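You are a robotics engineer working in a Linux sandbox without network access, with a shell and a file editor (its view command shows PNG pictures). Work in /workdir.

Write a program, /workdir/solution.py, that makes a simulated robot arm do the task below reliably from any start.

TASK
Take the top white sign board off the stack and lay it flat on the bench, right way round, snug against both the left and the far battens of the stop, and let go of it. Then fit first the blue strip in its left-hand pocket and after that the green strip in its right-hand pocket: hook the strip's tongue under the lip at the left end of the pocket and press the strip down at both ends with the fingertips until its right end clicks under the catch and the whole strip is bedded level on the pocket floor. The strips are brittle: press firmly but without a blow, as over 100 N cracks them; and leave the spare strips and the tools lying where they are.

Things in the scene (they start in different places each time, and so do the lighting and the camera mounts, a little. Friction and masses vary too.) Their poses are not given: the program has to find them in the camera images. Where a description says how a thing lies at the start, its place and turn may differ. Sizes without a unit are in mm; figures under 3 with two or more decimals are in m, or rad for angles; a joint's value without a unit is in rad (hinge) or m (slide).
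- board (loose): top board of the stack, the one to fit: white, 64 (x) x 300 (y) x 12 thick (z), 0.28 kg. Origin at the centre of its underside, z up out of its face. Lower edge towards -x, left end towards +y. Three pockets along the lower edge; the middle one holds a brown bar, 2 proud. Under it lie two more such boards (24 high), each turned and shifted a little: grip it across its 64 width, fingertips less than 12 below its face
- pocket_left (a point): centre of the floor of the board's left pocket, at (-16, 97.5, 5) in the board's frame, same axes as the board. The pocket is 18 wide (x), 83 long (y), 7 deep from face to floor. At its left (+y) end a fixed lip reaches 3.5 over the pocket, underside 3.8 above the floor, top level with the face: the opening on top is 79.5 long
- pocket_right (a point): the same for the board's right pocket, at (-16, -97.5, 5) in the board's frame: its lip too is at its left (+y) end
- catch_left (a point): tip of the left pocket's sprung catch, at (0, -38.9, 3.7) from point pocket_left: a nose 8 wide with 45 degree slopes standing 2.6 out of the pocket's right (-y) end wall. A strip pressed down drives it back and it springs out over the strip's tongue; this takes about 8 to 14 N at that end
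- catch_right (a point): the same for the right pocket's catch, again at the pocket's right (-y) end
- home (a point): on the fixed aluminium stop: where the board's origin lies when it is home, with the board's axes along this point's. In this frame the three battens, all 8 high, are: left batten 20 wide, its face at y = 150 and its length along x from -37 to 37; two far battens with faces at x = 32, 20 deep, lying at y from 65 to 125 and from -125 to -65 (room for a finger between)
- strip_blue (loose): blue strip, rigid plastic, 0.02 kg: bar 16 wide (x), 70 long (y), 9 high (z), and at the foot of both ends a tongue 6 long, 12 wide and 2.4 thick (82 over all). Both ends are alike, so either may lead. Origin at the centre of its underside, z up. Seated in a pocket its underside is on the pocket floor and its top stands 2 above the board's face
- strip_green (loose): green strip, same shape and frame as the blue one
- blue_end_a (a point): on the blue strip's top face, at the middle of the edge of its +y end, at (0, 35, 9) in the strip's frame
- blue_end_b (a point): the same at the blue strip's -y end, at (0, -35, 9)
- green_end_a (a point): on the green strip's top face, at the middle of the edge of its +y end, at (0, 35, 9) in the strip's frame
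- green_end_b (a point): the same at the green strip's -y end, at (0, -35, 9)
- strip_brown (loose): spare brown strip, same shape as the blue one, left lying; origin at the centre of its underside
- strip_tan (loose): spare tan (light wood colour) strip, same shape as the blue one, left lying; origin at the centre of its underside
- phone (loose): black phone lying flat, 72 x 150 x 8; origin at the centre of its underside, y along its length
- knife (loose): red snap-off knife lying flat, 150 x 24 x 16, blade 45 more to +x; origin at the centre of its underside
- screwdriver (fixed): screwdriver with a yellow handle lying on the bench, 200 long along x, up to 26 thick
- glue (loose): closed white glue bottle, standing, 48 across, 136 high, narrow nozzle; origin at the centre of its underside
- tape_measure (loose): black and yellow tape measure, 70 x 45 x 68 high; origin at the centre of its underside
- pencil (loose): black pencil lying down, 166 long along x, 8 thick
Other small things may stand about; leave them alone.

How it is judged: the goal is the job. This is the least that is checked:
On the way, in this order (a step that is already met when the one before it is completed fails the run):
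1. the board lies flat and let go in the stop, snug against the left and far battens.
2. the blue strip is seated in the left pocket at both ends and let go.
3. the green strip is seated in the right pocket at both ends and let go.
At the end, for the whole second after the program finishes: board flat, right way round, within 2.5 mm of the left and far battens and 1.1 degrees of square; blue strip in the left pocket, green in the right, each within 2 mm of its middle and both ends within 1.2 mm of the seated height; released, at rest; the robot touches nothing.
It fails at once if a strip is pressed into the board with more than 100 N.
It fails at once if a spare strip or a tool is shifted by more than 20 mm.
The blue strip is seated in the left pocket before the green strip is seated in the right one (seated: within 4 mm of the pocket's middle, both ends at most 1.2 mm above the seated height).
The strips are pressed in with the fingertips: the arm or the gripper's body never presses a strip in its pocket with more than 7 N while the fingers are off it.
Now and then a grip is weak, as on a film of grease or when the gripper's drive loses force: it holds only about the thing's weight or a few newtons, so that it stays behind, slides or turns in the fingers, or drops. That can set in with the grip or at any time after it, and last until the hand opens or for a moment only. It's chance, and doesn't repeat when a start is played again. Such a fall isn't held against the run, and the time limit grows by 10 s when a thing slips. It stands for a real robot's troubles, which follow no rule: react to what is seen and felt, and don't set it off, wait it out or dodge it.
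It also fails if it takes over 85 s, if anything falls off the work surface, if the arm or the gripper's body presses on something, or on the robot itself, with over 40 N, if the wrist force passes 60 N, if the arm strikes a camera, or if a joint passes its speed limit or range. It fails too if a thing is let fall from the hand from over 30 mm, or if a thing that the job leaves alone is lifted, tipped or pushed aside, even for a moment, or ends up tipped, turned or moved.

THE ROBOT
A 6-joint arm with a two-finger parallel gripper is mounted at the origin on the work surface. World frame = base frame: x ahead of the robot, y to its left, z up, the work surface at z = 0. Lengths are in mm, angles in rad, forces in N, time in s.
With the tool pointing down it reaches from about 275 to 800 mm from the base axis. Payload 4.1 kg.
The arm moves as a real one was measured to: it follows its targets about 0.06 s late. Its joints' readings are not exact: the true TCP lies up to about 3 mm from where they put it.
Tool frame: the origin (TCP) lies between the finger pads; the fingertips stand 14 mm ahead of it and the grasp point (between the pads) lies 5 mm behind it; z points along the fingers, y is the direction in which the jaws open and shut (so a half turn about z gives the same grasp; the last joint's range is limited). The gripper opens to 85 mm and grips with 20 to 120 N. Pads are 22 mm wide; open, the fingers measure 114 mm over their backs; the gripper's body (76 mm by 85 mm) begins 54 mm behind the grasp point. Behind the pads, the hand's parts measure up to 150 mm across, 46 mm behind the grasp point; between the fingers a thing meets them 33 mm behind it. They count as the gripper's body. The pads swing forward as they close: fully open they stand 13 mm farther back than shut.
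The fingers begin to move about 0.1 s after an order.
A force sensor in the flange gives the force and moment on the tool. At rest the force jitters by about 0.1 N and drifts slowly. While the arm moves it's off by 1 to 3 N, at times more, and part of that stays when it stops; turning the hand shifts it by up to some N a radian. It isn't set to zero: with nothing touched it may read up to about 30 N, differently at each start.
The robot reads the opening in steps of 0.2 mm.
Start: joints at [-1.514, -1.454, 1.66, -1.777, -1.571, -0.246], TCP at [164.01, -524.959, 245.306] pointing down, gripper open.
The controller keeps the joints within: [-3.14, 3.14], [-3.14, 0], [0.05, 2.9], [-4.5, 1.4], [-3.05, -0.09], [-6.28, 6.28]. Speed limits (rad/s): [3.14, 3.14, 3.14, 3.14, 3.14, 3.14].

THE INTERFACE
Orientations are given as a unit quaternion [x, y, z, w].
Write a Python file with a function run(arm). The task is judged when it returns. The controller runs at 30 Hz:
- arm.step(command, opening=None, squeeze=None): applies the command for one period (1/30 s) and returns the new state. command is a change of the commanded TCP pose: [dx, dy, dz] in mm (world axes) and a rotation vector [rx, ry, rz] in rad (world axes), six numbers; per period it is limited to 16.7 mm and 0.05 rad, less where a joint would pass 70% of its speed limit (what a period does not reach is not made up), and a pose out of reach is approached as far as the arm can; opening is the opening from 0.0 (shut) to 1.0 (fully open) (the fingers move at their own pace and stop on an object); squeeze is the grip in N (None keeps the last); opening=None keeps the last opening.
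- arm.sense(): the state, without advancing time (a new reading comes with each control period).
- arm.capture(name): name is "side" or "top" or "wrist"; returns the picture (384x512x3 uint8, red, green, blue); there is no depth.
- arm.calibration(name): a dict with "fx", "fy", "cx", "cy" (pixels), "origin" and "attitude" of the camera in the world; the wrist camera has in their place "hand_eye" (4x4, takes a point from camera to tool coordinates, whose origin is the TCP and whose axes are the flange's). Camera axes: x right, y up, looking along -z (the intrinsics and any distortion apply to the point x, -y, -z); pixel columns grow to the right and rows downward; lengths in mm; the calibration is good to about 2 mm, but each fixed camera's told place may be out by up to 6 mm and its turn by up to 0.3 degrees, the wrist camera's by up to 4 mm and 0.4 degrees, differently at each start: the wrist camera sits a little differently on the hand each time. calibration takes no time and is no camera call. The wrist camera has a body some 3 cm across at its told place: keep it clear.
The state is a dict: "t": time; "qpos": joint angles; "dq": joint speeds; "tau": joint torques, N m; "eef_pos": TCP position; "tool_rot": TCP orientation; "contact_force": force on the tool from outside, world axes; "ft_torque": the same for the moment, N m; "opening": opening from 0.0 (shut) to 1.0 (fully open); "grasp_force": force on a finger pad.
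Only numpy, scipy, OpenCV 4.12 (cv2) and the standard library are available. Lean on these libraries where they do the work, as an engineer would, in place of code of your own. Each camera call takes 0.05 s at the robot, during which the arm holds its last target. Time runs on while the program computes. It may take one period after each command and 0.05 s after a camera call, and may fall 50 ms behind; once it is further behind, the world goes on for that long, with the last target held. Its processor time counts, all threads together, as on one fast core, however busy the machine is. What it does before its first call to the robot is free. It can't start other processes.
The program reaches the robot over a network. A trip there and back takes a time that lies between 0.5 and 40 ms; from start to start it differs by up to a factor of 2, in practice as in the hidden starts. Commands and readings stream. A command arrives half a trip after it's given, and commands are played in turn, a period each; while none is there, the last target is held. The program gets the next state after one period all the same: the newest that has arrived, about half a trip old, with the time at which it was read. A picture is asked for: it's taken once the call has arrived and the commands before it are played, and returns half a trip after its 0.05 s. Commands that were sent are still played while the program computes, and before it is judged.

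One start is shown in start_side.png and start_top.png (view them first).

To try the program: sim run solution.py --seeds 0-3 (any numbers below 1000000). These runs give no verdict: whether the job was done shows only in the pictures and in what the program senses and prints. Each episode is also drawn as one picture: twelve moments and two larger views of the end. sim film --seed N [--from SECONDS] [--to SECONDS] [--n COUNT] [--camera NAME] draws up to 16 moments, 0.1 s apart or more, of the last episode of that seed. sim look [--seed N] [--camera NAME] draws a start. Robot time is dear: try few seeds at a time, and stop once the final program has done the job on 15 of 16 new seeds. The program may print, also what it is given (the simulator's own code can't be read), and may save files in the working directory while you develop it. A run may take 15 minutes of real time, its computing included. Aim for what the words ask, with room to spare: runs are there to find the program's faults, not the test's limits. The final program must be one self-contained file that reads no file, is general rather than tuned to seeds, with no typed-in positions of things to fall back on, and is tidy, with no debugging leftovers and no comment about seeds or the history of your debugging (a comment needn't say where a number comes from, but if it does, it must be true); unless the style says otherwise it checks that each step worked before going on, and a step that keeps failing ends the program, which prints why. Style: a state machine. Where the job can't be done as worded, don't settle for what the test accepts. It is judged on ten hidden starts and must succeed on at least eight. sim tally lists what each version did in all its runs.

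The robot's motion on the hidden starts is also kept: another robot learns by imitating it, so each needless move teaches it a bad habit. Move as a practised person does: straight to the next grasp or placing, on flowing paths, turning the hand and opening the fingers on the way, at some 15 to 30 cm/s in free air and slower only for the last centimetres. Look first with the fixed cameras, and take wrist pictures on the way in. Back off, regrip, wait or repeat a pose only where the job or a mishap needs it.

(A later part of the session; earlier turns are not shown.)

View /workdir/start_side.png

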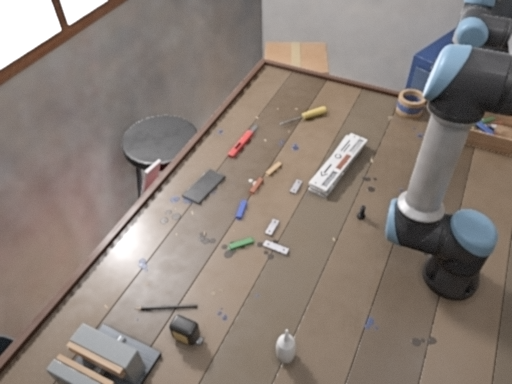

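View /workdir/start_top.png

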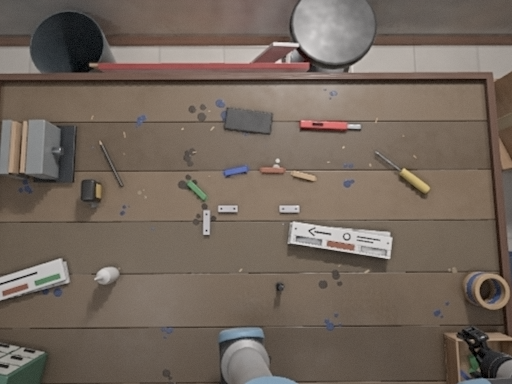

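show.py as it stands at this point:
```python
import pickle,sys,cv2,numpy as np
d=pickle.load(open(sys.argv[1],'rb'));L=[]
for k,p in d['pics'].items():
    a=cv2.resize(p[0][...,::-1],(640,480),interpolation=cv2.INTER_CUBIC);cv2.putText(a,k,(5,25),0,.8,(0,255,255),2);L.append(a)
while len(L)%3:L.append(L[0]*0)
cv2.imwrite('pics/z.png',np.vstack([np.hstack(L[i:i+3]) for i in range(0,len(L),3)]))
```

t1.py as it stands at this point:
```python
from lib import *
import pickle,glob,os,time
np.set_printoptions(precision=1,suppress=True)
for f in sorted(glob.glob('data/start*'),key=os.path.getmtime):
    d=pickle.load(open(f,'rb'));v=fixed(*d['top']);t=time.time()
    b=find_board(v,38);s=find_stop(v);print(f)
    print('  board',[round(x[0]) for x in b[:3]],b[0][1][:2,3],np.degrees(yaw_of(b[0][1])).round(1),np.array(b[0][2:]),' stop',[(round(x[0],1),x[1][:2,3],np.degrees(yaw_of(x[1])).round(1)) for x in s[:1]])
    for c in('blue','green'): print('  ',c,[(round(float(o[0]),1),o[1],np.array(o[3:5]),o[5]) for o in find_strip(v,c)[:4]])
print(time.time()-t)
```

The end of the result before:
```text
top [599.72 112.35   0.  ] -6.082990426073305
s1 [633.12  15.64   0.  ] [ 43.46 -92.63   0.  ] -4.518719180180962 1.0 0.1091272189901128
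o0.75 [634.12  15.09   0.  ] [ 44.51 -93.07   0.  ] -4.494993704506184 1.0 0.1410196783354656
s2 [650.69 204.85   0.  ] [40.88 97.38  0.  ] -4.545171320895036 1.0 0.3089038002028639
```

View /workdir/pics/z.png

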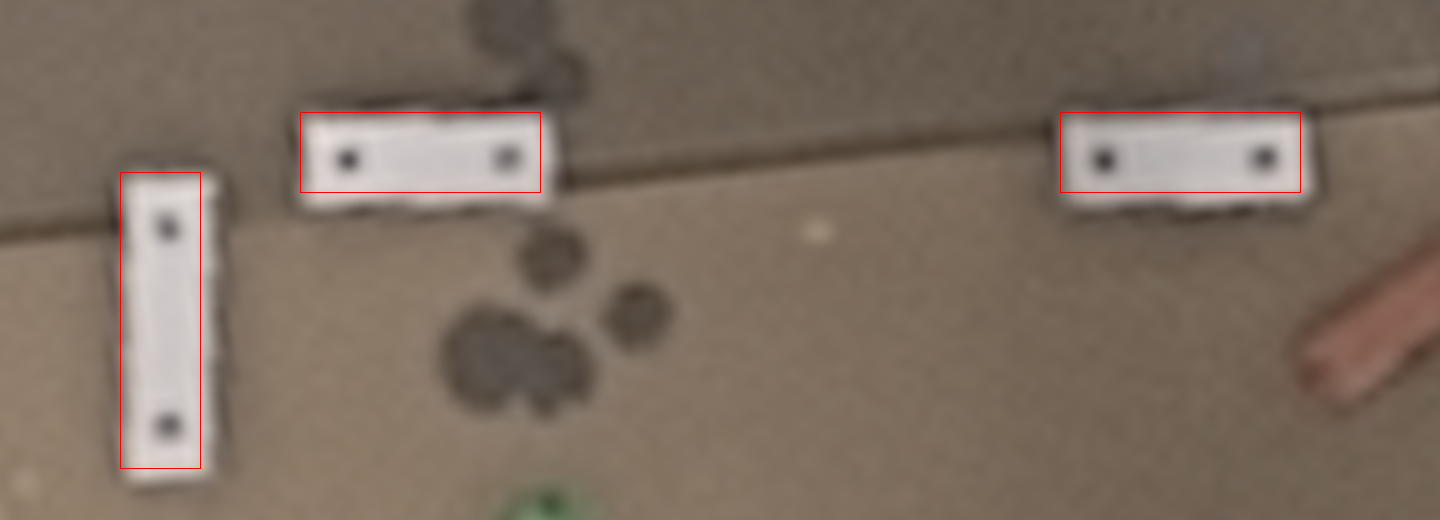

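```bash
cd /workdir; cat > solution.py <<'E'
"""Lay a sign board in its stop, then hook and press two strips into its pockets.

The fixed cameras give rough places, the wrist camera gives poses relative to the
hand, and every fit is finished by feel.  Job is the state machine.

Poses are 4x4 matrices in mm.  The "hand frame" has its origin at the TCP and the
axes of the thing it holds: x across the jaws, y along the pads, z up the fingers.
The wrist camera sits on its -y side.
"""
from collections import Counter

import cv2
import numpy as np
from numpy.linalg import inv, norm
from scipy.optimize import least_squares, linprog
from scipy.spatial.transform import Rotation

cv2.setNumThreads(1)

DT = 1 / 30
FULL_OPENING = 85.0
TOOL_IN_HAND = np.array([[0., -1, 0, 0], [-1, 0, 0, 0], [0, 0, -1, 0], [0, 0, 0, 1]])
REACH = (275, 800)

BOARD_WIDTH, BOARD_LENGTH, FACE = 64.0, 300.0, 12.0
STACK_HEIGHT = 24.0                  # of the two boards that stay
BATTENS = [(0, 160, 37, 10), (42, 95, 10, 30), (42, -95, 10, 30)]   # x, y, half sizes
BATTEN_HEIGHT = 8.0
POCKETS = {"blue": (-16, 97.5, 5), "green": (-16, -97.5, 5)}
POCKET_END, LIP_EDGE = 41.5, 38.0
STRIP_WIDTH, STRIP_HEIGHT, STRIP_TIP = 16.0, 9.0, 41.0
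STRIP_BOXES = [(8, 35, 9), (6, 41, 2.4)]                            # half x, half y, height

BOARD_SQUEEZE, STRIP_SQUEEZE = 50, 60
BOARD_GRIP_DEPTH = 8.0               # fingertips below the board's face
STRIP_GRIP_HEIGHT = 4.0              # fingertips above the strip's underside
STRIP_OPENING = 28.0
HOOK_TILT, RELEASE_TILT = np.radians(9), np.radians(6.2)
HOOK_START = 34.0                    # where the tongue is set down, short of the lip
PRESS_FORCE = 26.0
MAX_TRIES = 5


class Failure(Exception):
    """The job cannot go on."""


class Slipped(Exception):
    """The fingers have closed on nothing: what they held is gone."""


# ---------------------------------------------------------------- geometry

def pose(x=0., y=0., z=0., yaw=0., tilt=0., roll=0.):
    T = np.eye(4)
    T[:3, :3] = Rotation.from_euler("ZXY", [yaw, tilt, roll]).as_matrix()
    T[:3, 3] = x, y, z
    return T


def from_quat(position, quat):
    T = pose(*position)
    T[:3, :3] = Rotation.from_quat(quat).as_matrix()
    return T


def coords(T):
    """The arguments of pose() that give T."""
    return np.r_[T[:3, 3], Rotation.from_matrix(T[:3, :3]).as_euler("ZXY")]


def apply(T, points):
    return np.asarray(points, float) @ T[:3, :3].T + T[:3, 3]


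def raised(T, dz):
    return pose(z=dz) @ T


def levelled(T, z):
    x, y, _, yaw, _, _ = coords(T)
    return pose(x, y, z, yaw)


def facing(T, other):
    """T, or T turned end for end, whichever points more like the other pose."""
    return T if T[:3, 1] @ other[:3, 1] >= 0 else T @ pose(yaw=np.pi)


def grid(xs, ys, z=0.):
    return np.stack(np.meshgrid(xs, ys, [z]), -1).reshape(-1, 3).astype(float)


def within(points, x, y, half_x, half_y):
    return (abs(points[:, 0] - x) < half_x) & (abs(points[:, 1] - y) < half_y)


def tip_reach(opening):
    """How far the fingertips stand ahead of the TCP at an opening in mm."""
    return np.interp(opening, [0, 16, 32, 64, 85], [14, 14.2, 13.3, 7.9, 1])


# ---------------------------------------------------------------- edge models
# A model has one row per edge sample: point, tangent, normal towards the bright side.

def line(a, b, normal, step=3.):
    a, b = np.array(a, float), np.array(b, float)
    n = max(2, int(norm(b - a) / step))
    points = a + np.outer((np.arange(n) + .5) / n, b - a)
    return np.hstack([points, np.tile(np.r_[(b - a) / norm(b - a), normal], (n, 1))])


def rectangle(x, y, hx, hy, z, outside=1):
    a, b = hx - 1, hy - 1
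    return np.vstack([edge for s in (-1, 1) for edge in (
        line((x + s * hx, y - b, z), (x + s * hx, y + b, z), (s * outside, 0, 0)),
        line((x - a, y + s * hy, z), (x + a, y + s * hy, z), (0, s * outside, 0), 1.5))])


def circle(x, y, radius, z, outside=1):
    a = np.linspace(0, 2 * np.pi, int(2 * radius + 10), endpoint=False)
    n = np.c_[np.cos(a), np.sin(a), 0 * a]
    return np.hstack([[x, y, z] + radius * n, np.cross([0, 0, 1], n), outside * n])


# The board's print and the pads' outline were measured in wrist pictures.
BOARD_PRINT = np.vstack([
    circle(13, -15, 11.6, FACE), circle(13, -15, 7.65, FACE, -1),
    circle(13, 138.6, 3, FACE), circle(13, -138.7, 3, FACE),
    rectangle(13, 57.7, 3.25, 25.6, FACE), rectangle(18, -80, 2.3, 34.7, FACE),
    rectangle(8, -70, 2.25, 24.65, FACE), rectangle(-16.1, 0, 8.9, 41.3, FACE + .3)])
BOARD_ALONE = np.vstack([BOARD_PRINT] + [
    line((x, a, FACE), (x, b, FACE), (-np.sign(x), 0, 0))
    for x, a, b in ((-32, -148, 148), (32, -148, -128), (32, -60, 60))])
RIGHT_BATTEN = np.vstack([rectangle(*BATTENS[2], BATTEN_HEIGHT, -1),
                          circle(42, -75, 3.2, BATTEN_HEIGHT), circle(42, -115, 3.2, BATTEN_HEIGHT)])
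OPEN_PADS = np.vstack([edge for s in (-1, 1) for edge in (      # in the hand frame
    line((s * 43.3, -7, -1), (s * 43.3, 10, -1), (-s, 0, 0), 1.),
    line((s * 44, -8.7, -1), (s * 48.8, -8.7, -1), (0, -1, 0), .5),
    line((s * 43.3, 11.3, 1), (s * 43.3, 11.3, 17), (-s, 0, 0), 2.))])


def hand_parts(opening):
    """Corners of convex solids that cover the palm and the fingers, in the hand frame."""
    h, tip = opening / 2, -tip_reach(opening)
    parts = [[(x, y, z) for x in (-45, 45) for y in (-12, 40) for z in (57, 80)]]
    for s in (-1, 1):
        pad = (h, tip), (h + 8, tip), (h + 15, tip + 16), (h, tip + 40), (h + 18, tip + 40)
        link = (h + 4, tip + 36), (h + 32, tip + 40), (9, 70), (72, 62)
        parts += [[(s * x, y, z) for x, z in part for y in (-11, 11)] for part in (pad, link)]
    return parts


def strip_corners():
    return [np.vstack([grid((-hx, hx), (-hy, hy), z) for z in (0, h)]) for hx, hy, h in STRIP_BOXES]


def strip_outline(view, T):
    """The edges of a strip at T that lie on its silhouette."""
    edges = np.vstack([rectangle(0, 0, hx, hy, z, -1) for hx, hy, h in STRIP_BOXES for z in (0, h)])
    beside = view.project(apply(T, edges[:, :3] - .3 * edges[:, 6:]))
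    hulls = [cv2.convexHull(view.project(apply(T, c)).astype("f4")) for c in strip_corners()]
    return edges[[all(cv2.pointPolygonTest(h, tuple(p), False) < 0 for h in hulls) for p in beside]]


# ---------------------------------------------------------------- vision

class View:
    """A picture and the camera that took it."""

    def __init__(self, image, intrinsics, camera):
        self.image, self.intrinsics, self.camera = image.astype("f4"), intrinsics, camera
        self.hidden = np.ones(image.shape[:2], "u1")
        self.hidden[3:-3, 3:-3] = 0

    def project(self, points):
        p, k = (points - self.camera[:3, 3]) @ self.camera[:3, :3], self.intrinsics
        depth = np.maximum(-p[..., 2], 1.)
        return np.stack([k["cx"] + k["fx"] * p[..., 0] / depth,
                         k["cy"] - k["fy"] * p[..., 1] / depth], -1)

    def hide(self, corners):
        cv2.fillConvexPoly(self.hidden, cv2.convexHull(self.project(corners).astype("i4")), 1)

    def sees(self, pixels):
        return sample(self.hidden, pixels[None], cv2.INTER_NEAREST)[0] == 0

    def channel(self, colour=None):
        """Brightness, or how strongly each pixel shows a strip's colour."""
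        weights = {None: (.3, .59, .11), "blue": (-.7, -.3, 1), "green": (-.7, 1, -.3)}[colour]
        return cv2.GaussianBlur(self.image @ np.float32(weights), (0, 0), .6)

    def plan(self, z, centre, half):
        """The picture laid out on the plane at height z, and its pixels' places, 2 mm apart."""
        xs, ys = (c + np.arange(-h, h, 2.) for c, h in zip(centre, half))
        points = grid(xs, ys, z).reshape(len(ys), len(xs), 3)
        return sample(self.image, self.project(points)), points


def sample(image, pixels, interpolation=cv2.INTER_LINEAR):
    return cv2.remap(image, pixels.astype("f4"), None, interpolation, borderMode=cv2.BORDER_REPLICATE)


def bars(mask, points, length, width):
    """Blobs of about a given length and width within reach, as (misfit, pose)."""
    count, labels, stats, _ = cv2.connectedComponentsWithStats(mask.astype("u1"))
    for i in range(1, count):
        x, y, w, h, area = stats[i]
        if not .35 < 4 * area / (length * width) < 2.2:
            continue
        blob = points[y:y + h, x:x + w][labels[y:y + h, x:x + w] == i]
        spread, axes = np.linalg.eigh(np.cov(blob[:, :2].T))
        across, along = np.sqrt(12 * np.maximum(spread, 0))
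        misfit = abs(along - length) / 10 + abs(across - width) / 4
        centre = blob.mean(0)
        if misfit < 5 and REACH[0] < norm(centre[:2]) < REACH[1]:
            yield misfit, pose(*centre[:2], 0, np.arctan2(-axes[0, 1], axes[1, 1]))


def tint(image, colour):
    r, g, b = np.moveaxis(image, -1, 0)
    excess = {"blue": b - np.maximum(r, g), "green": g - np.maximum(r, b), "brown": r - 2 * g + b}
    return 3 * excess[colour] / (r + g + b + 30)


WORKSPACE = (500, 0), (310, 620)     # centre and half size of the area in front of the arm


def find_strip(view, colour, area=WORKSPACE):
    image, points = view.plan(STRIP_HEIGHT - 2, *area)
    strength = tint(image, colour)
    found = [bar for level in (.06, .11, .18, .28) for bar in bars(strength > level, points, 74, 18)]
    misfit, T = min(found, key=lambda bar: bar[0], default=(np.inf, None))
    return T if misfit < 3 else None


def find_boards(view, z, area=WORKSPACE):
    """Boards lying at about height z, best first: a brown bar with white along one side."""
    image, points = view.plan(z + FACE + 2, *area)
    strength, white = tint(image, "brown"), view.image.min(2)
    face = grid((0, 12, 25), range(-130, 131, 10), FACE)
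    found = []
    for level in (.06, .1, .15):
        for misfit, bar in bars(strength > level, points, 78, 15):
            for turn in (0, np.pi):
                T = bar @ pose(yaw=turn) @ pose(16, 0, z)
                pixels = view.project(apply(T, face))
                shade = sample(white, pixels[None])[0][view.sees(pixels)]
                if len(shade) > 30:
                    found.append((np.median(shade) - 3 * misfit, T))
    found.sort(key=lambda board: -board[0])
    return [T for score, T in found if score > 130]


def find_stop(view):
    """The pose at which three bright bars stand as the battens do."""
    image, points = view.plan(BATTEN_HEIGHT, *WORKSPACE)
    white = cv2.morphologyEx(image.min(2), cv2.MORPH_CLOSE, np.ones((5, 5)))
    white = cv2.morphologyEx(white, cv2.MORPH_TOPHAT, np.ones((17, 17)))
    centres = np.array([T[:2, 3] for level in (15, 28, 45, 70)
                        for _, T in bars(white > level, points, 68, 22)])
    best, stop = 8, None
    for left in centres:
        for right in centres[abs(norm(centres - left, axis=1) - 190) < 8]:
            d = left - right
            T = pose(*(left + right) / 2, 0, np.arctan2(-d[0], d[1])) @ pose(-BATTENS[1][0])
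            error = abs(norm(d) - 190) + norm(centres - apply(T, [*BATTENS[0][:2], 0])[:2], axis=1).min()
            if error < best:
                best, stop = error, T
    return stop


def seek(view, channel, model, T, span, turn):
    """Grid search in T's own plane for the pose at which the model's edges show most contrast."""
    model = model[::max(1, len(model) // 60)]
    steps = np.arange(-span, span + .1, 1.5)
    shifts = grid(steps, steps)
    best, found = -np.inf, T
    for yaw in np.linspace(-turn, turn, 2 * round(turn / .025) + 1):
        U = T @ pose(yaw=yaw)
        bright, dark = (sample(channel, view.project(
            apply(U, model[:, :3] + side * model[:, 6:]) + (shifts @ U[:3, :3].T)[:, None]))
            for side in (1.5, -1.5))
        score = np.clip(bright - dark, -50, 50).mean(1)
        if score.max() > best:
            best, found = score.max(), U @ pose(*shifts[score.argmax()])
    return found


def match_edges(view, channel, model, T, reach):
    """For each visible model point: the point, its edge pixel, the normal there and the contrast."""
    model = model[view.sees(view.project(apply(T, model[:, :3])))]
    if not len(model):
        return np.zeros((0, 3)), np.zeros((0, 2)), np.zeros((0, 2)), np.zeros(0)
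    points = model[:, :3]
    pixels = view.project(apply(T, points))
    tangent, side = (view.project(apply(T, points + model[:, i:i + 3])) - pixels for i in (3, 6))
    normal = tangent[:, ::-1] * [-1, 1] / norm(tangent, axis=1)[:, None]
    normal *= np.sign(np.sum(normal * side, 1))[:, None]
    offsets = np.arange(-reach - 1.5, reach + 1.6, .5)
    profile = sample(channel, pixels[:, None] + normal[:, None] * offsets[:, None], cv2.INTER_CUBIC)
    slope, offsets = profile[:, 4:] - profile[:, :-4], offsets[2:-2]
    k = 1 + np.argmax((slope * (1 - .4 * (offsets / reach) ** 2))[:, 1:-1], 1)
    a, b, c = (slope[np.arange(len(k)), k + i] for i in (-1, 0, 1))
    offset = offsets[k] + .5 * np.clip(.5 * (a - c) / np.minimum(a - 2 * b + c, -1e-6), -1, 1)
    return points, pixels + normal * offset[:, None], normal, b


def fit(view, channel, model, T, spread, reaches=(4, 2), contrast=10):
    """Refine T on the picture's edges.  spread is the doubt in each of pose()'s arguments, 0 to
    hold one fixed.  Returns the pose and the share of visible edge points that agree with it."""
    spread = np.array(spread, float)
    basis = np.diag(spread)[:, spread > 0]
    u = np.zeros(basis.shape[1])
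    for reach in reaches:
        points, pixels, normal, strength = match_edges(view, channel, model, T @ pose(*basis @ u), reach)
        clear = strength > contrast
        if clear.sum() < 10:
            return T, 0.

        def residuals(u):
            miss = view.project(apply(T @ pose(*basis @ u), points[clear])) - pixels[clear]
            return np.r_[np.sum(miss * normal[clear], 1), .3 * u]

        result = least_squares(residuals, u, loss="cauchy", f_scale=reach / 4, max_nfev=6)
        u = result.x
    return T @ pose(*basis @ u), np.sum(abs(result.fun[:clear.sum()]) < 1) / len(points)


# ---------------------------------------------------------------- motion

class Robot:
    """Smooth paths, moves by feel, the gripper and the wrist camera, all in the hand frame."""

    METRIC = np.array([1, 1, 1, 220, 220, 220.])     # path length per mm and per rad

    def __init__(self, arm):
        self.arm, self.state = arm, arm.sense()
        self.target = self.actual()
        self.opening, self.squeeze, self.held_width = FULL_OPENING, BOARD_SQUEEZE, None
        self.intrinsics = arm.calibration("wrist")
        self.camera = TOOL_IN_HAND @ np.array(self.intrinsics["hand_eye"])
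        self.wrenches, self.zero = [], np.zeros(6)

    def actual(self):
        return from_quat(self.state["eef_pos"], self.state["tool_rot"]) @ TOOL_IN_HAND

    def gap(self):
        return self.state["opening"] * FULL_OPENING

    def tick(self, target=None):
        target = self.target if target is None else target
        turn = Rotation.from_matrix(target[:3, :3] @ self.target[:3, :3].T).as_rotvec()
        command = np.r_[target[:3, 3] - self.target[:3, 3], turn]
        self.state = self.arm.step(command, self.opening / FULL_OPENING, self.squeeze)
        self.target = target
        self.wrenches = self.wrenches[-2:] + [np.r_[self.state["contact_force"], self.state["ft_torque"]]]
        if self.held_width and self.gap() < self.held_width - 4:
            self.held_width = None
            raise Slipped

    def wait(self, ticks):
        for _ in range(ticks):
            self.tick()

    def tare(self):
        self.zero = np.mean(self.wrenches, 0)

    def wrench(self):
        return self.wrenches[-1] - self.zero

    def path(self, poses, radius):
        """Points along the way through the poses, with the corners rounded."""
        corners = np.array([coords(T) for T in (self.target, *poses)])
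        corners[:, 3] = np.unwrap(corners[:, 3])
        corners *= self.METRIC
        t = np.linspace(0, 1, 12)[:, None]
        points = [corners[:1]]
        for a, b, c in zip(corners, corners[1:], corners[2:]):
            start, end = (b + (p - b) * min(.5, radius / max(norm(p - b), 1e-6)) for p in (a, c))
            points.append((1 - t) ** 2 * start + 2 * t * (1 - t) * b + t ** 2 * end)
        return np.vstack(points + [corners[-1:]])

    def move(self, *poses, speed=280., accel=900., radius=30., arrive=0., opening=None, guard=None):
        """Flow through the poses, ending at speed `arrive`.  opening is (mm, after so much of the
        way); guard is an upward force that stops the move.  Returns whether it got there."""
        points = self.path(poses, radius)
        lengths = np.r_[0, np.cumsum(norm(np.diff(points, axis=0), axis=1))]
        if guard:
            self.tare()
        done = v = 0.
        while done < lengths[-1]:
            braking = np.sqrt(arrive ** 2 + 2 * accel * (lengths[-1] - done)) - accel * DT / 2
            v = min(speed, v + accel * DT, max(braking, arrive, 8))
            done = min(done + v * DT, lengths[-1])
            if opening and done >= min(opening[1], lengths[-1]):
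                self.opening = opening[0]
            self.tick(pose(*[np.interp(done, lengths, c) for c in points.T] / self.METRIC))
            if guard and self.wrench()[2] > guard:
                self.tick(self.actual())
                return False
        return True

    def push(self, *pushes, speed=8., square=False):
        """Feel along each (direction, force, most travel) at once until every one has met its force
        or used up its travel.  With square, the hand yields to a moment about the vertical.
        Returns which of them met their force."""
        directions, forces, limits = (np.array(column, float) for column in zip(*pushes))
        travel, met = np.zeros(len(pushes)), np.zeros(len(pushes), bool)
        for _ in range(round(5 / DT)):
            wrench = self.wrench()
            load = -directions @ wrench[:3]
            met = load > np.where(met, .4, .75) * forces
            moment = np.sign(wrench[5]) * max(abs(wrench[5]) - .15, 0) if square else 0
            if np.all(met | (travel >= limits)) and abs(moment) < .15:
                break
            v = np.where(load < 1.8, speed, np.clip(.25 * (forces - load), -speed, speed))
            step = np.minimum(v * DT, limits - travel)
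            travel += step
            turn = np.clip(.04 * moment, -.02, .02) * DT
            self.tick(pose(*step @ directions) @ self.target @ pose(yaw=turn))
        return met

    def grip(self, width, squeeze):
        """Close the fingers; returns whether they have stopped on a thing of this width."""
        self.opening, self.squeeze = 0., squeeze
        self.wait(5)
        for _ in range(30):
            before = self.gap()
            self.tick()
            if abs(self.gap() - before) < .3:
                break
        self.held_width = width if abs(self.gap() - width) < 3 else None
        return self.held_width is not None

    def release(self, opening):
        self.held_width, self.opening = None, opening
        for _ in range(20):
            self.tick()
            if self.gap() > opening - 2:
                break

    def look(self, mask=True):
        image = self.arm.capture("wrist")
        self.state = self.arm.sense()
        hand = self.actual()
        view = View(image, self.intrinsics, hand @ self.camera)
        for part in hand_parts(self.gap()) if mask else ():
            view.hide(apply(hand, part))
        return view

    def fixed_view(self, name):
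        calibration = self.arm.calibration(name)
        return View(self.arm.capture(name), calibration,
                    from_quat(calibration["origin"], calibration["attitude"]))

    def calibrate(self):
        """Correct the wrist camera's place by where it sees the fully open pads."""
        view, hand = self.look(mask=False), self.actual()
        seen, share = fit(view, 100 * np.log(view.channel() + 30), OPEN_PADS, hand,
                          (4, 4, 4, 0, 0, 0), (14, 6, 3, 2))
        if share > .7:
            self.camera = inv(seen) @ hand @ self.camera
        return share > .7


# ---------------------------------------------------------------- the job

DOWN = (0, 0, -1)


class Job:
    """The state machine.  Each state is a method that returns the next state."""

    def __init__(self, arm):
        self.robot = Robot(arm)
        self.tries = Counter()
        self.todo = list(POCKETS)        # strips still to be fitted, in order
        self.stop = self.stack = self.board = None
        self.strips, self.clear_spot = {}, {}
        self.in_hand = None              # pose of the held thing in the hand frame
        self.bench = 0.                  # height of the bench as the arm's readings have it
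        self.calibrated = self.aligned = self.board_moved = False

    def run(self):
        state = self.survey
        while state:
            try:
                state = state()
            except Slipped:
                state = self.lost(state)

    def retry(self, thing, why, state):
        self.tries[thing] += 1
        print(f"{thing}: {why}")
        if self.tries[thing] >= MAX_TRIES:
            raise Failure(f"gave up on the {thing} after {MAX_TRIES} tries: {why}")
        return state

    def lost(self, state):
        dropped = self.robot.actual() @ self.in_hand
        if state in (self.carry_board, self.seat_board):
            self.board = dropped
            return self.retry("board", "slipped out of the fingers", self.recover_board)
        self.strips[self.colour] = dropped
        return self.retry_strip("slipped out of the fingers", self.recover_strip)

    @property
    def colour(self):
        return self.todo[0]

    @property
    def pocket(self):
        return self.board @ pose(*POCKETS[self.colour])

    def retry_strip(self, why, state):
        return self.retry(f"{self.colour} strip", why, state)

    def survey(self):
        """Find everything roughly with the fixed cameras."""
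        found = {}
        for camera in ("top", "side"):
            view = self.robot.fixed_view(camera)
            found = {"board": next(iter(find_boards(view, STACK_HEIGHT)), None), "stop": find_stop(view),
                     **{colour: find_strip(view, colour) for colour in POCKETS}, **found}
            missing = [name for name, T in found.items() if T is None]
            found = {name: T for name, T in found.items() if T is not None}
            if not missing:
                break
        else:
            return self.retry("survey", f"cannot see: {', '.join(missing)}", self.survey)
        self.stack = self.board = found.pop("board")
        self.stop = found.pop("stop")
        self.strips, self.clear_spot = found, dict(found)
        self.calibrated = self.robot.calibrate()
        return self.approach_board

    # ------------------------------------------------------------ the board

    def board_grip(self):
        return self.board @ pose(z=FACE - BOARD_GRIP_DEPTH + tip_reach(BOARD_WIDTH))

    def approach_board(self):
        """Come in over the board and measure it with the wrist camera."""
        robot = self.robot
        robot.move(raised(levelled(self.board, self.board[2, 3]), 65), opening=(FULL_OPENING, 0))
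        self.calibrated = self.calibrated or robot.calibrate()
        if not self.calibrated:
            return self.retry("board", "cannot make out the pads in the wrist picture", self.approach_board)
        view = robot.look()
        grey = view.channel()
        board = seek(view, grey, BOARD_PRINT, self.board, 15, .05)
        if self.board_moved:
            board, share = fit(view, grey, BOARD_ALONE, board, (3, 3, 8, .03, .1, .05), (6, 4, 3, 2))
        else:
            board, share = fit(view, grey, BOARD_PRINT, board, (3, 3, 3, .03, 0, 0), (4, 3, 2))
        if share < .55:
            return self.retry("board", "not where it was expected", self.recover_board)
        self.board = board
        if not self.board_moved:
            self.stack, self.bench = board, board[2, 3] - STACK_HEIGHT
        return self.grasp_board

    def grasp_board(self):
        robot, grip = self.robot, self.board_grip()
        if not robot.move(raised(grip, 20), grip, speed=200, accel=700, guard=15):
            return self.retry("board", "the fingers met something on the way down", self.recover_board)
        if not robot.grip(BOARD_WIDTH, BOARD_SQUEEZE):
            return self.retry("board", "the fingers did not close on it", self.recover_board)
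        self.in_hand, self.board_moved = inv(grip) @ self.board, True
        return self.carry_board

    def carry_board(self):
        """Carry the board to just short of the stop; measure both in one picture."""
        robot = self.robot
        height = self.bench + STACK_HEIGHT + 8
        lift = levelled(self.board, max(height, self.board[2, 3]) + 5) @ inv(self.in_hand)
        short = levelled(self.stop @ pose(-14, -25), height) @ inv(self.in_hand)
        robot.move(lift, short, speed=240, accel=700, radius=6)
        robot.wait(1)
        view, hand = robot.look(), robot.actual()
        grey = view.channel()
        board = seek(view, grey, BOARD_PRINT, hand @ self.in_hand, 6, 0)
        board, share = fit(view, grey, BOARD_ALONE, board, (1.5, 4, 3, .015, .05, 0), (6, 4, 2))
        if share < .55:
            return self.retry("board", "it has shifted in the fingers", self.set_board_down)
        self.note_board_in_hand(inv(hand) @ board)
        view.camera = hand @ robot.camera
        view.hide(apply(hand @ self.in_hand, grid((-33, 33), (-150, 150), FACE)))
        stop = seek(view, grey, RIGHT_BATTEN, levelled(self.stop, self.bench), 15, 0) @ pose(*BATTENS[2][:2])
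        batten = RIGHT_BATTEN - np.r_[BATTENS[2][:2], np.zeros(7)]
        stop, share = fit(view, grey, batten, stop, (3, 3, 0, .015, 0, 0), (4, 3, 2))
        self.stop_seen = share > .55
        if self.stop_seen:
            self.stop = stop @ inv(pose(*BATTENS[2][:2]))
        return self.seat_board

    def note_board_in_hand(self, seen):
        """The jaws centre and square the board, so any offset seen across them is the camera's."""
        x, y, z, yaw, tilt, _ = coords(seen)
        self.robot.camera = inv(pose(x, yaw=yaw)) @ self.robot.camera
        self.in_hand = pose(0, y, z, tilt=tilt if abs(tilt) > .015 else 0)

    def seat_board(self):
        """Lower the board beside the battens, push it into the corner, set it down and let go."""
        robot = self.robot
        margin = 3.5 if self.stop_seen else 11
        beside = levelled(self.stop @ pose(-margin, -margin), self.bench + 2) @ inv(self.in_hand)
        above = raised(beside, robot.target[2, 3] - beside[2, 3])
        if not robot.move(above, beside, speed=110, accel=450, radius=10, guard=10):
            return self.retry("board", "it met something on the way down", self.set_board_down)
        robot.wait(3)
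        robot.tare()
        far, left = self.stop[:3, 0], self.stop[:3, 1]
        robot.push((far, 6, 2 * margin + 1), (left, 5, 2 * margin + 1), square=True)
        robot.push((DOWN, 7, 4.5))
        self.board = levelled(robot.actual() @ self.in_hand, self.bench)
        if not self.stop_seen:
            self.stop = self.board
        robot.release(BOARD_WIDTH + 10)
        return self.check_board

    def set_board_down(self):
        """Put down a board that is not held as it should be, to grip it afresh."""
        robot = self.robot
        robot.tare()
        robot.push((DOWN, 8, robot.target[2, 3] - self.bench - 10), speed=10)
        self.board = robot.actual() @ self.in_hand
        robot.release(FULL_OPENING)
        return self.recover_board

    def check_board(self):
        """Go on only if the picture shows the board snug in the stop."""
        view = self.robot.look()
        board, share = fit(view, view.channel(), BOARD_ALONE, self.board, (2, 2, 1, .01, 0, 0), (5, 3, 2))
        if share < .55:
            return self.retry("board", "not seen lying in the stop", self.recover_board)
        self.board, self.bench = board, board[2, 3]
        offset = inv(self.stop) @ board
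        gaps = np.r_[32 - apply(offset, [[32, 95, 0], [32, -95, 0]])[:, 0], -offset[1, 3]]
        if gaps.max() > 1.8:
            return self.retry("board", f"{gaps.max():.1f} mm off a batten", self.recover_board)
        return self.approach_strip if self.todo else self.finish

    def recover_board(self):
        """Rise and look for the board near where it was last known to be."""
        robot = self.robot
        self.rise_over(self.board, 130)
        area = self.board[:2, 3], (160, 220)
        for camera in ("wrist", "top", "side"):
            view = robot.look() if camera == "wrist" else robot.fixed_view(camera)
            for T in find_boards(view, self.bench + 12, area):
                if camera == "wrist":
                    grey = view.channel()
                    T, share = max((fit(view, grey, BOARD_ALONE, seek(view, grey, BOARD_PRINT, U, 7.5, .025),
                                        (3, 3, 10, .03, .1, .05), (6, 4, 3, 2))
                                    for U in self.depths(view, T)), key=lambda result: result[1])
                    if share < .5 or self.is_second_board(T):
                        continue
                self.board = T
                return self.approach_board
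        return self.retry("board", "cannot see it", self.recover_board)

    @staticmethod
    def depths(view, T):
        """The poses that look like T from the camera, lower and higher."""
        ray = apply(T, [0, 0, FACE]) - view.camera[:3, 3]
        return [pose(*ray * dz / ray[2]) @ T for dz in (-12, 0, 12)]

    def is_second_board(self, T):
        x, y, z, _, tilt, _ = coords(inv(self.stack) @ T)
        return np.hypot(x, y) < 20 and z < -6 and abs(tilt) < .03

    def rise_over(self, T, height, opening=FULL_OPENING):
        """With an empty hand, go straight up and then over T."""
        robot = self.robot
        if robot.gap() > 2:
            robot.release(min(robot.gap() + 10, FULL_OPENING) if robot.opening == 0 else robot.opening)
        over = levelled(facing(T, robot.target), self.bench + height)
        robot.move(raised(robot.target, 30), over, opening=(opening, 20))

    # ------------------------------------------------------------ the strips

    def surface(self, points):
        """Height above the bench of the known things under these points."""
        height = np.zeros(len(points))
        on_stop, on_board, on_stack = (apply(inv(T), points) for T in (self.stop, self.board, self.stack))
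        for batten in BATTENS:
            height[within(on_stop, *batten)] = BATTEN_HEIGHT
        height[within(on_stack, 0, 0, BOARD_WIDTH / 2, BOARD_LENGTH / 2)] = STACK_HEIGHT
        height[within(on_board, 0, 0, BOARD_WIDTH / 2, BOARD_LENGTH / 2)] = FACE
        height[within(on_board, -16, 0, 9, POCKET_END)] = FACE + 2
        for colour, (x, y, z) in POCKETS.items():
            height[within(on_board, x, y, 9, POCKET_END)] = z + (0 if colour in self.todo else STRIP_HEIGHT)
        return height

    def resting(self, T):
        """The pose in which a strip at T's place comes to rest: its middle as low as it can be."""
        flat = levelled(T, 0)
        points = grid((-5, 5), np.linspace(-STRIP_TIP, STRIP_TIP, 42))
        plane = linprog([1, 0], -np.c_[np.ones(len(points)), points[:, 1]],
                        -self.surface(apply(flat, points)), bounds=(None, None)).x
        return flat @ pose(z=self.bench + plane[0], tilt=np.arctan(plane[1]))

    def approach_strip(self):
        """Come in over the strip and measure it with the wrist camera."""
        robot = self.robot
        strip = self.resting(facing(self.strips[self.colour], self.board))
        over = levelled(strip, strip[2, 3] + 58)
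        rise = max(self.bench + 42 - robot.target[2, 3], 0)
        robot.move(raised(robot.target, rise), over, opening=(STRIP_OPENING, rise * .7))
        view = robot.look()
        channel = view.channel(self.colour)
        strip = seek(view, channel, strip_outline(view, strip), strip, 15, .075)
        for reaches in ((5, 3), (3, 2)):
            strip = self.resting(strip)
            strip, share = fit(view, channel, strip_outline(view, strip), strip,
                               (3, 3, 0, .05, 0, 0), reaches, contrast=5)
        if share < .45:
            return self.retry_strip("not where it was expected", self.recover_strip)
        self.strips[self.colour] = strip
        return self.grasp_strip

    def grasp_strip(self):
        robot, strip = self.robot, self.strips[self.colour]
        grip = strip @ pose(0, -5, STRIP_GRIP_HEIGHT)
        under = apply(grip, grid(np.r_[-22:-8:2, 10:24:2], (-11, 0, 11)))
        lift = max(np.max(self.bench + self.surface(under) + 1 - under[:, 2]), 0)
        grip = grip @ pose(z=min(lift, 3) + tip_reach(STRIP_WIDTH))
        if not robot.move(raised(grip, 18), grip, speed=200, accel=600, guard=12):
            return self.retry_strip("the fingers met something on the way down", self.recover_strip)
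        if not robot.grip(STRIP_WIDTH, STRIP_SQUEEZE):
            return self.retry_strip("the fingers did not close on it", self.recover_strip)
        self.in_hand = inv(grip) @ strip
        return self.carry_strip

    def hooked(self, y, z, tilt):
        """The hand's pose that puts the tip of the leading tongue at (y, z) in the pocket."""
        return self.pocket @ pose(0, y, z, tilt=-tilt) @ pose(y=-STRIP_TIP) @ inv(self.in_hand)

    def carry_strip(self):
        """Carry the strip over its pocket, tilting it on the way; measure both in one picture."""
        robot = self.robot
        rise = max(self.bench + STACK_HEIGHT + 8 - self.strips[self.colour][2, 3], 12)
        robot.move(raised(robot.target, rise), self.hooked(HOOK_START, 20, HOOK_TILT), radius=14)
        robot.wait(2)
        view, hand = robot.look(), robot.actual()
        strip = hand @ self.in_hand
        strip, share = fit(view, view.channel(self.colour), strip_outline(view, strip), strip,
                           (1, 3, 0, 0, 0, 0), (5, 3, 2), contrast=5)
        slid = coords(inv(hand @ self.in_hand) @ strip)[1]
        if share < .5 or abs(slid) > 2:
            return self.retry_strip("it has shifted in the fingers", self.set_strip_down)
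        for corners in strip_corners():
            view.hide(apply(strip, corners * [1.3, 1.05, 1]))
        board, share = fit(view, view.channel(), BOARD_ALONE, self.board, (1.5, 1.5, 0, .001, 0, 0))
        if share > .4:
            self.board = board
        return self.hook_strip

    def hook_strip(self):
        """Set the tongue on the pocket's floor, slide it under the lip, lower the other end."""
        robot, pocket = self.robot, self.pocket
        if not robot.move(self.hooked(HOOK_START, 11, HOOK_TILT), self.hooked(HOOK_START, 1.8, HOOK_TILT),
                          speed=45, accel=400, guard=6):
            return self.retry_strip("it did not go into the pocket", self.set_strip_down)
        robot.wait(2)
        robot.tare()
        robot.push((DOWN, 3, 3.3), speed=6)
        robot.push((pocket[:3, 1], 8, POCKET_END - HOOK_START + 2), (DOWN, 2.5, .6), speed=10)
        _, y, z = apply(inv(pocket) @ robot.target @ self.in_hand, [0, STRIP_TIP, 0])
        if y < (LIP_EDGE + POCKET_END) / 2:
            return self.retry_strip("its tongue did not pass under the lip", self.set_strip_down)
        robot.move(self.hooked(y, z, RELEASE_TILT), speed=30, accel=300, guard=6)
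        robot.release(STRIP_WIDTH + 9)
        self.strips[self.colour] = pocket
        return self.press_strip

    def press_strip(self):
        """With shut fingertips, press the right end under the catch and then bed the left end."""
        robot, pocket = self.robot, self.pocket
        right, left = (pocket @ pose(0, y, STRIP_HEIGHT + tip_reach(0)) for y in (-25, 25))
        robot.move(raised(robot.target, 15), raised(right, 13), speed=100, opening=(0, 9))
        robot.move(raised(right, 6), speed=40, arrive=9, guard=8)
        robot.push((DOWN, PRESS_FORCE, 7.5), speed=9)
        right_height = robot.actual()[2, 3] - right[2, 3]
        if abs(right_height) > 1.5:
            return self.retry_strip("its right end did not click in", self.recover_strip)
        robot.move(raised(right, right_height + 6), raised(left, right_height + 6),
                   raised(left, right_height + 1.8), speed=160, radius=8)
        robot.wait(1)
        robot.tare()
        robot.push((DOWN, PRESS_FORCE * .6, 3.3))
        if abs(robot.actual()[2, 3] - left[2, 3] - right_height) > .8:
            return self.retry_strip("it does not lie level", self.recover_strip)
        self.todo.pop(0)
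        return self.approach_strip if self.todo else self.withdraw

    def set_strip_down(self):
        """Lay a strip that is not held as it should be where it first lay, to grip it afresh."""
        robot = self.robot
        spot = levelled(facing(self.clear_spot[self.colour], robot.target), self.bench)
        down = spot @ inv(self.in_hand)
        up = self.pocket[2, 3] + 50
        robot.move(raised(robot.target, max(up - robot.target[2, 3], 0)), raised(down, up - down[2, 3]), radius=10)
        robot.move(raised(down, 2), speed=60, guard=6)
        robot.release(STRIP_OPENING + 6)
        self.strips[self.colour] = spot
        return self.recover_strip

    def recover_strip(self):
        """Rise and look for the strip near where it was last known to be."""
        robot, last = self.robot, self.strips[self.colour]
        self.rise_over(last, 110, 60)
        for camera in ("wrist", "top", "side"):
            view = robot.look() if camera == "wrist" else robot.fixed_view(camera)
            strip = find_strip(view, self.colour, (last[:2, 3], (180, 180)))
            if strip is not None:
                self.strips[self.colour] = strip
                return self.approach_strip
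        return self.retry_strip("cannot see it", self.recover_strip)

    # ------------------------------------------------------------ the end

    def withdraw(self):
        self.robot.move(raised(self.robot.target, 50))
        return self.check_board

    def finish(self):
        print("done: the board is in the stop and both strips are seated")

    def back_off(self):
        """After a failure, leave the hand open and clear of the work."""
        self.robot.release(min(self.robot.gap() + 10, FULL_OPENING))
        self.robot.move(raised(self.robot.target, 30))


def run(arm):
    job = Job(arm)
    try:
        job.run()
    except Failure as failure:
        print(f"stopped: {failure}")
        job.back_off()
E
cat > devtail.py <<'E'

# ---- development harness
import pickle as _pk, time as _tm, os as _os, hashlib as _hl
np.set_printoptions(precision=2,suppress=True,linewidth=200)
_run=run;_L=dict(log=[],pics=[],fits=[]);_S={'state':'','n':Counter()}
INJECT=None
class _Arm:
    def __init__(s,a): s.a=a;s.force=None
    def sense(s): return s.a.sense()
    def calibration(s,n): return s.a.calibration(n)
    def capture(s,n):
        im=s.a.capture(n);_L['pics'].append((n,_S['state'],im,s.a.sense(),s.a.calibration(n)));return im
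    def step(s,c,o=None,q=None):
        _S['k']=_S.get('k',0)+1
        if INJECT: c,o,q=INJECT(s,c,o,q)
        r=s.a.step(c,o,q);_L['log'].append((_S['state'],_S.get('sub',''),c,o,r));return r
def _wrap(name):
    f=getattr(Job,name)
    def g(self):
        _S['state']=name;_S['n'][name]+=1;_S['k']=0;_S['job']=self;print('%5.1f %s'%(self.robot.state['t'],name));return f(self)
    setattr(Job,name,g)
for _n in 'survey approach_board grasp_board carry_board seat_board set_board_down check_board recover_board approach_strip grasp_strip carry_strip hook_strip press_strip set_strip_down recover_strip withdraw'.split(): _wrap(_n)
def _c(T): c=coords(T);c[3:]=np.degrees(c[3:]);return c
_fit=fit
def fit(view,ch,model,T,*a,**k):
    U,s=_fit(view,ch,model,T,*a,**k);print('        fit %.2f'%s,_c(U),'d',_c(inv(T)@U));_L['fits'].append((len(_L['pics'])-1,view.project(apply(U,model[:,:3])),view.hidden.copy()));return U,s
_push=Robot.push
def _p(self,*p,**k):
    _S['sub']='push';a=self.target;t=self.state['t'];m=_push(self,*p,**k);_S['sub']='';j=_S['job'];x=''
    if _S['state']=='hook_strip': x='tip %s'%apply(inv(j.pocket)@self.actual()@j.in_hand,[0,41,0])
    if _S['state']=='press_strip': x='h %.2f'%(self.actual()[2,3]-j.pocket[2,3]-23)
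    print('        push %.1fs'%(self.state['t']-t),m,_c(inv(a)@self.target)[:4],self.wrench()[[0,1,2,5]],x);return m
Robot.push=_p
def run(arm):
    try: _run(_Arm(arm))
    finally:
        _L['end']=arm.capture('wrist');n=_hl.md5(_L['pics'][0][2].tobytes()).hexdigest()[:6];print('log',n);_pk.dump(_L,open('data/run_%s.pkl'%n,'wb'))
E
cat > dev.sh <<'E'
cat solution.py devtail.py $2 > dev.py; sim run dev.py --seeds $1
E
cat > show.py <<'E'
import pickle,sys,cv2,numpy as np
d=pickle.load(open('data/run_%s.pkl'%sys.argv[1],'rb'));L=[]
for i,p in enumerate(d['pics']):
    if p[1]=='survey' and len(d['pics'])>3: continue
    a=cv2.resize(p[2][...,::-1],(640,480),interpolation=cv2.INTER_CUBIC);cv2.putText(a,'%d %s %.1f'%(i,p[1],p[3]['t']),(5,25),0,.7,(0,255,255),2)
    for j,uv,h in d['fits']:
        if j==i:
            for u in uv:
                if 0<u[0]<511 and 0<u[1]<383 and not h[int(u[1]),int(u[0])]: a[int((u[1]+.5)*1.25),int((u[0]+.5)*1.25)]=(0,0,255)
    L.append(a)
L.append(cv2.resize(d['end'][...,::-1],(640,480)))
if len(sys.argv)>2: L=L[int(sys.argv[2]):][:12]
while len(L)%3:L.append(L[0]*0)
cv2.imwrite('pics/z.png',np.vstack([np.hstack(L[i:i+3]) for i in range(0,len(L),3)]))
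E
cat > t1.py <<'E'
from solution import *
import pickle,glob,os,time
np.set_printoptions(precision=1,suppress=True,linewidth=200)
def c(T): return None if T is None else coords(T)[[0,1,3]]*[1,1,57.3]
for f in sorted(glob.glob('data/start*'),key=os.path.getmtime):
    d=pickle.load(open(f,'rb'))
    for n in('top','side'):
        im,k=d[n];t=time.time();v=View(im,k,from_quat(k['origin'],k['attitude']))
        print(n,c(next(iter(find_boards(v,24)),None)),c(find_stop(v)),c(find_strip(v,'blue')),c(find_strip(v,'green')),round(time.time()-t,2))
E
python3 t1.py; sh dev.sh 0
```

```text
top [ 512.7 -256.8   -2.6] [436.3  51.9   6.3] [608.9 293.9   0.4] [576.  121.5 -14.9] 0.15
side None [438.2  42.1   6.2] [609.2 287.8   1. ] [576.3 115.4 -13.9] 0.12
top [ 461.4 -207.     1.7] [467.9 150.2  -6.7] [ 569.5 -136.4  -29.4] [613.  -11.3   6.9] 0.15
side [ 452.  -201.1    2.1] [457.8 152.5  -6.6] [ 559.2 -127.2  -27.9] [601.7  -2.9   8.6] 0.15
top [ 395.1 -285.7  -14.1] [531.  109.8  -3.2] [ 565.7 -207.4  128.5] [566.6 322.   90.7] 0.14
side [ 397.1 -284.2  -13.2] [532.2 110.4  -2.9] [ 567.8 -202.7  129.6] [564.8 325.1  89.7] 0.12
top [ 397.5 -235.9  -15.8] [413.5 140.9  -5.7] [624.7 236.2  29.4] [647.9  76.2 112.6] 0.15
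side [ 401.  -225.7  -15.2] [416.  147.6  -5.6] [625.4 244.4  29.6] [649.9  84.8 112.4] 0.15
top [ 530.4 -330.6   -7.6] [422.7  19.3   1. ] [518.6 -50.6  17.6] [317.  586.7  17.5] 0.15
side [ 529.9 -332.5   -7.1] [423.   19.    1.1] [518.1 -48.7  17. ] [591.  194.9  59.8] 0.14
top [ 422.8 -238.4  -13.1] [597.7 110.2  -6.1] [673.3 -94.6  -5.9] [528.4 199.1  52.8] 0.13
side [ 426.6 -231.7  -11.8] [598.9 115.1  -5.6] [674.7 -83.9  -4.7] [527.6 205.5  52.7] 0.12
top [ 439.9 -266.4   10.9] [368.4 198.7  -3.6] [ 612.1 -159.3   68.6] [559.1  18.4 -16.9] 0.12
side [ 442.9 -260.9   11. ] [371.6 204.1  -3.5] [ 615.5 -153.2   66.2] [562.9  26.1 -15.9] 0.12
top [ 531.8 -262.4   -1.3] [533.8 150.2  -1.6] [676.5 -94.7 131. ] [312.1 586.5  17.8] 0.13
side [ 533.8 -257.    -0.1] [538.7 153.1  -1.8] [680.3 -90.5 133.6] [682.    2.1  -8.7] 0.12
top [ 476.7 -401.1   -7. ] [486.7 125.    3.8] [ 589.7 -102.3    2.8] [318.5 587.8  17.7] 0.13
side [ 473.2 -407.2   -5.6] [482.6 118.7   3.8] [ 585.5 -106.3    3.7] [608.4 164.7 -21.3] 0.13
top [ 539.1 -285.9   14. ] [453.1  96.1   3.7] [696.9 127.2  30.7] [ 613.3 -126.2   57.8] 0.13
side [ 532.4 -268.5   15.2] [445.1 105.4   4.1] [685.2 141.5  31.4] [ 603.6 -109.5   56.2] 0.13
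top [ 533.2 -314.4  -13.8] [385.6 195.4  -4.5] [602.1  87.3 109.8] [643.5 241.7  87.2] 0.14
side [ 538.  -315.8  -11.8] [386.2 194.6  -4. ] [605.5  90.  109.7] [643.3 244.5  86.9] 0.13
top [ 573.6 -249.    14.7] [444.8  70.8  -4.9] [ 674.1 -157.1    6.9] [589.6 184.2   7. ] 0.14
side [ 571.5 -236.    14.6] [442.2  80.1  -4.6] [ 671.1 -142.1    8.6] [585.  197.1   7.9] 0.11
top [ 464.4 -408.1  -10.1] [444.5 -47.   -6.4] [560.    6.9  29.1] [ 581.2 -280.6   29.6] 0.1
side [ 477.  -406.2   -8.7] [457.2 -47.4  -6.4] [570.8   9.5  28.7] [ 593.7 -280.7   28.4] 0.09
top [ 452.5 -328.2  -15.7] [385.8 186.1  -3.4] [664.6 -94.3  98.5] [577.5  84.5  58.9] 0.16
side [ 444.1 -328.8  -15.4] [377.3 182.8  -3.3] [653.9 -92.9  99.1] [566.8  84.6  57.6] 0.14
top [ 531.4 -240.4    5.1] [404.5 159.5   5.1] [541.9 191.5  99.5] [534.8 270.3  79.1] 0.15
side [ 536.8 -244.     5.6] [410.8 154.1   5.1] [544.  187.6  99.9] [538.  267.   78.9] 0.14
top [ 464.1 -402.3    0.2] [425.  132.2  -6.2] [563.1  66.1   8. ] [ 636.7 -197.6  -13.3] 0.13
side [ 457.7 -396.8    0.9] [421.  132.9  -6.1] [557.2  71.5   8.2] [ 630.4 -194.   -10.5] 0.1
seed 0: ran (27.77 s, 0.07 s of it while the program computed)
  peaks (forces smoothed over 0.04 s; joint_speed as a share of its limit): {'wrist_N': 13.59, 'joint_speed': 0.25}
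  printed:
      0.0 survey
            fit 1.00 [ 162.39 -521.2   245.42   17.35   -0.     -0.  ] d [-0.42  4.07  0.11 -0.    0.    0.  ]
      0.2 approach_board
            fit 0.96 [ 457.31 -208.58   25.54    3.06    0.      0.  ] d [ 0.28 -1.38  1.54 -0.06  0.    0.  ]
      2.2 grasp_board
      3.1 carry_board
            fit 0.88 [450.81 127.23  32.62  -6.7    0.92   0.03] d [-0.03  0.07 -0.78  0.01  0.92  0.  ]
            fit 1.00 [492.42  50.33   1.54  -5.61   0.     0.  ] d [0.11 0.19 0.   1.12 0.   0.  ]
      5.0 seat_board
            push 0.6s [ True  True] [4.83 3.75 0.06 0.  ] [-5.06 -4.66  0.9  -0.13] 
            push 0.3s [ True] [ 0.    0.03 -1.98  0.  ] [-9.62 -5.85  9.12 -0.14] 
      7.0 check_board
            fit 0.93 [460.59 148.61   0.71  -5.67   0.     0.  ] d [-0.12 -0.   -0.83 -0.04  0.    0.  ]
      7.0 approach_strip
            fit 0.98 [ 564.06 -136.4     0.71  -28.21    0.      0.  ] d [-0.28 -0.99  0.   -0.28  0.    0.  ]
            fit 0.98 [ 564.06 -136.41    0.71  -28.21    0.      0.  ] d [ 0. -0.  0.  0.  0.  0.]
      8.6 grasp_strip
      9.4 carry_strip
            fit 0.96 [453.81 240.82  32.11  -5.66  -9.     0.  ] d [ 0.22 -0.01  0.    0.    0.   -0.  ]
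            fit 0.93 [462.06 148.51   0.71  -5.64   0.     0.  ] d [1.47 0.05 0.   0.03 0.   0.  ]
     11.4 hook_strip
            push 0.5s [ True] [ 0.    0.38 -2.39 -0.  ] [-0.75 -0.05  2.29 -0.01] tip [ 0.06 33.98 -0.52]
            push 0.8s [ True  True] [-0.    7.63  1.17 -0.  ] [-1.7  -6.86  3.19 -0.01] tip [ 0.16 41.22 -0.59]
     14.0 press_strip
            push 1.0s [False] [ 0.   0.  -7.5  0. ] [-2.64 -0.12 11.81  0.02] h -1.02
            push 0.5s [ True] [ 0.   0.  -2.4  0. ] [-3.23 -2.11 11.84 -0.03] h -0.95
     16.7 approach_strip
            fit 0.98 [607.27 -10.79   0.71   8.51   0.     0.  ] d [ 0.43 -0.16  0.    0.13  0.    0.  ]
            fit 0.98 [607.29 -10.79   0.71   8.51   0.     0.  ] d [ 0.02 -0.    0.   -0.    0.    0.  ]
     18.3 grasp_strip
     19.1 carry_strip
            fit 0.96 [435.95  46.64  32.19  -5.63  -9.    -0.  ] d [ 0.09 -0.01  0.    0.    0.   -0.  ]
            fit 1.00 [459.08 149.08   0.71  -5.68   0.     0.  ] d [-3.02  0.28  0.   -0.03  0.    0.  ]
     20.4 hook_strip
            push 0.5s [ True] [ 0.    0.44 -2.77  0.  ] [0.27 0.16 2.29 0.01] tip [ 0.04 33.97 -0.64]
            push 1.2s [ True  True] [0.   8.21 1.13 0.  ] [-0.92 -6.    3.8  -0.  ] tip [ 0.19 41.68 -1.04]
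     23.3 press_strip
            push 1.0s [False] [ 0.   0.  -7.5 -0. ] [-1.67  0.96  5.39 -0.01] h -1.11
            push 0.3s [ True] [ 0.   0.  -2.4 -0. ] [-3.37 -0.06 12.24 -0.01] h -1.14
     25.9 withdraw
     26.4 check_board
            fit 1.00 [459.64 149.09   1.5   -5.73   0.     0.  ] d [ 0.56  0.06  0.79 -0.05  0.    0.  ]
    done: the board is in the stop and both strips are seated
    log 28f684
seed 0 drawn, picture: /workdir/pics/film_19_0.png
1 run
```

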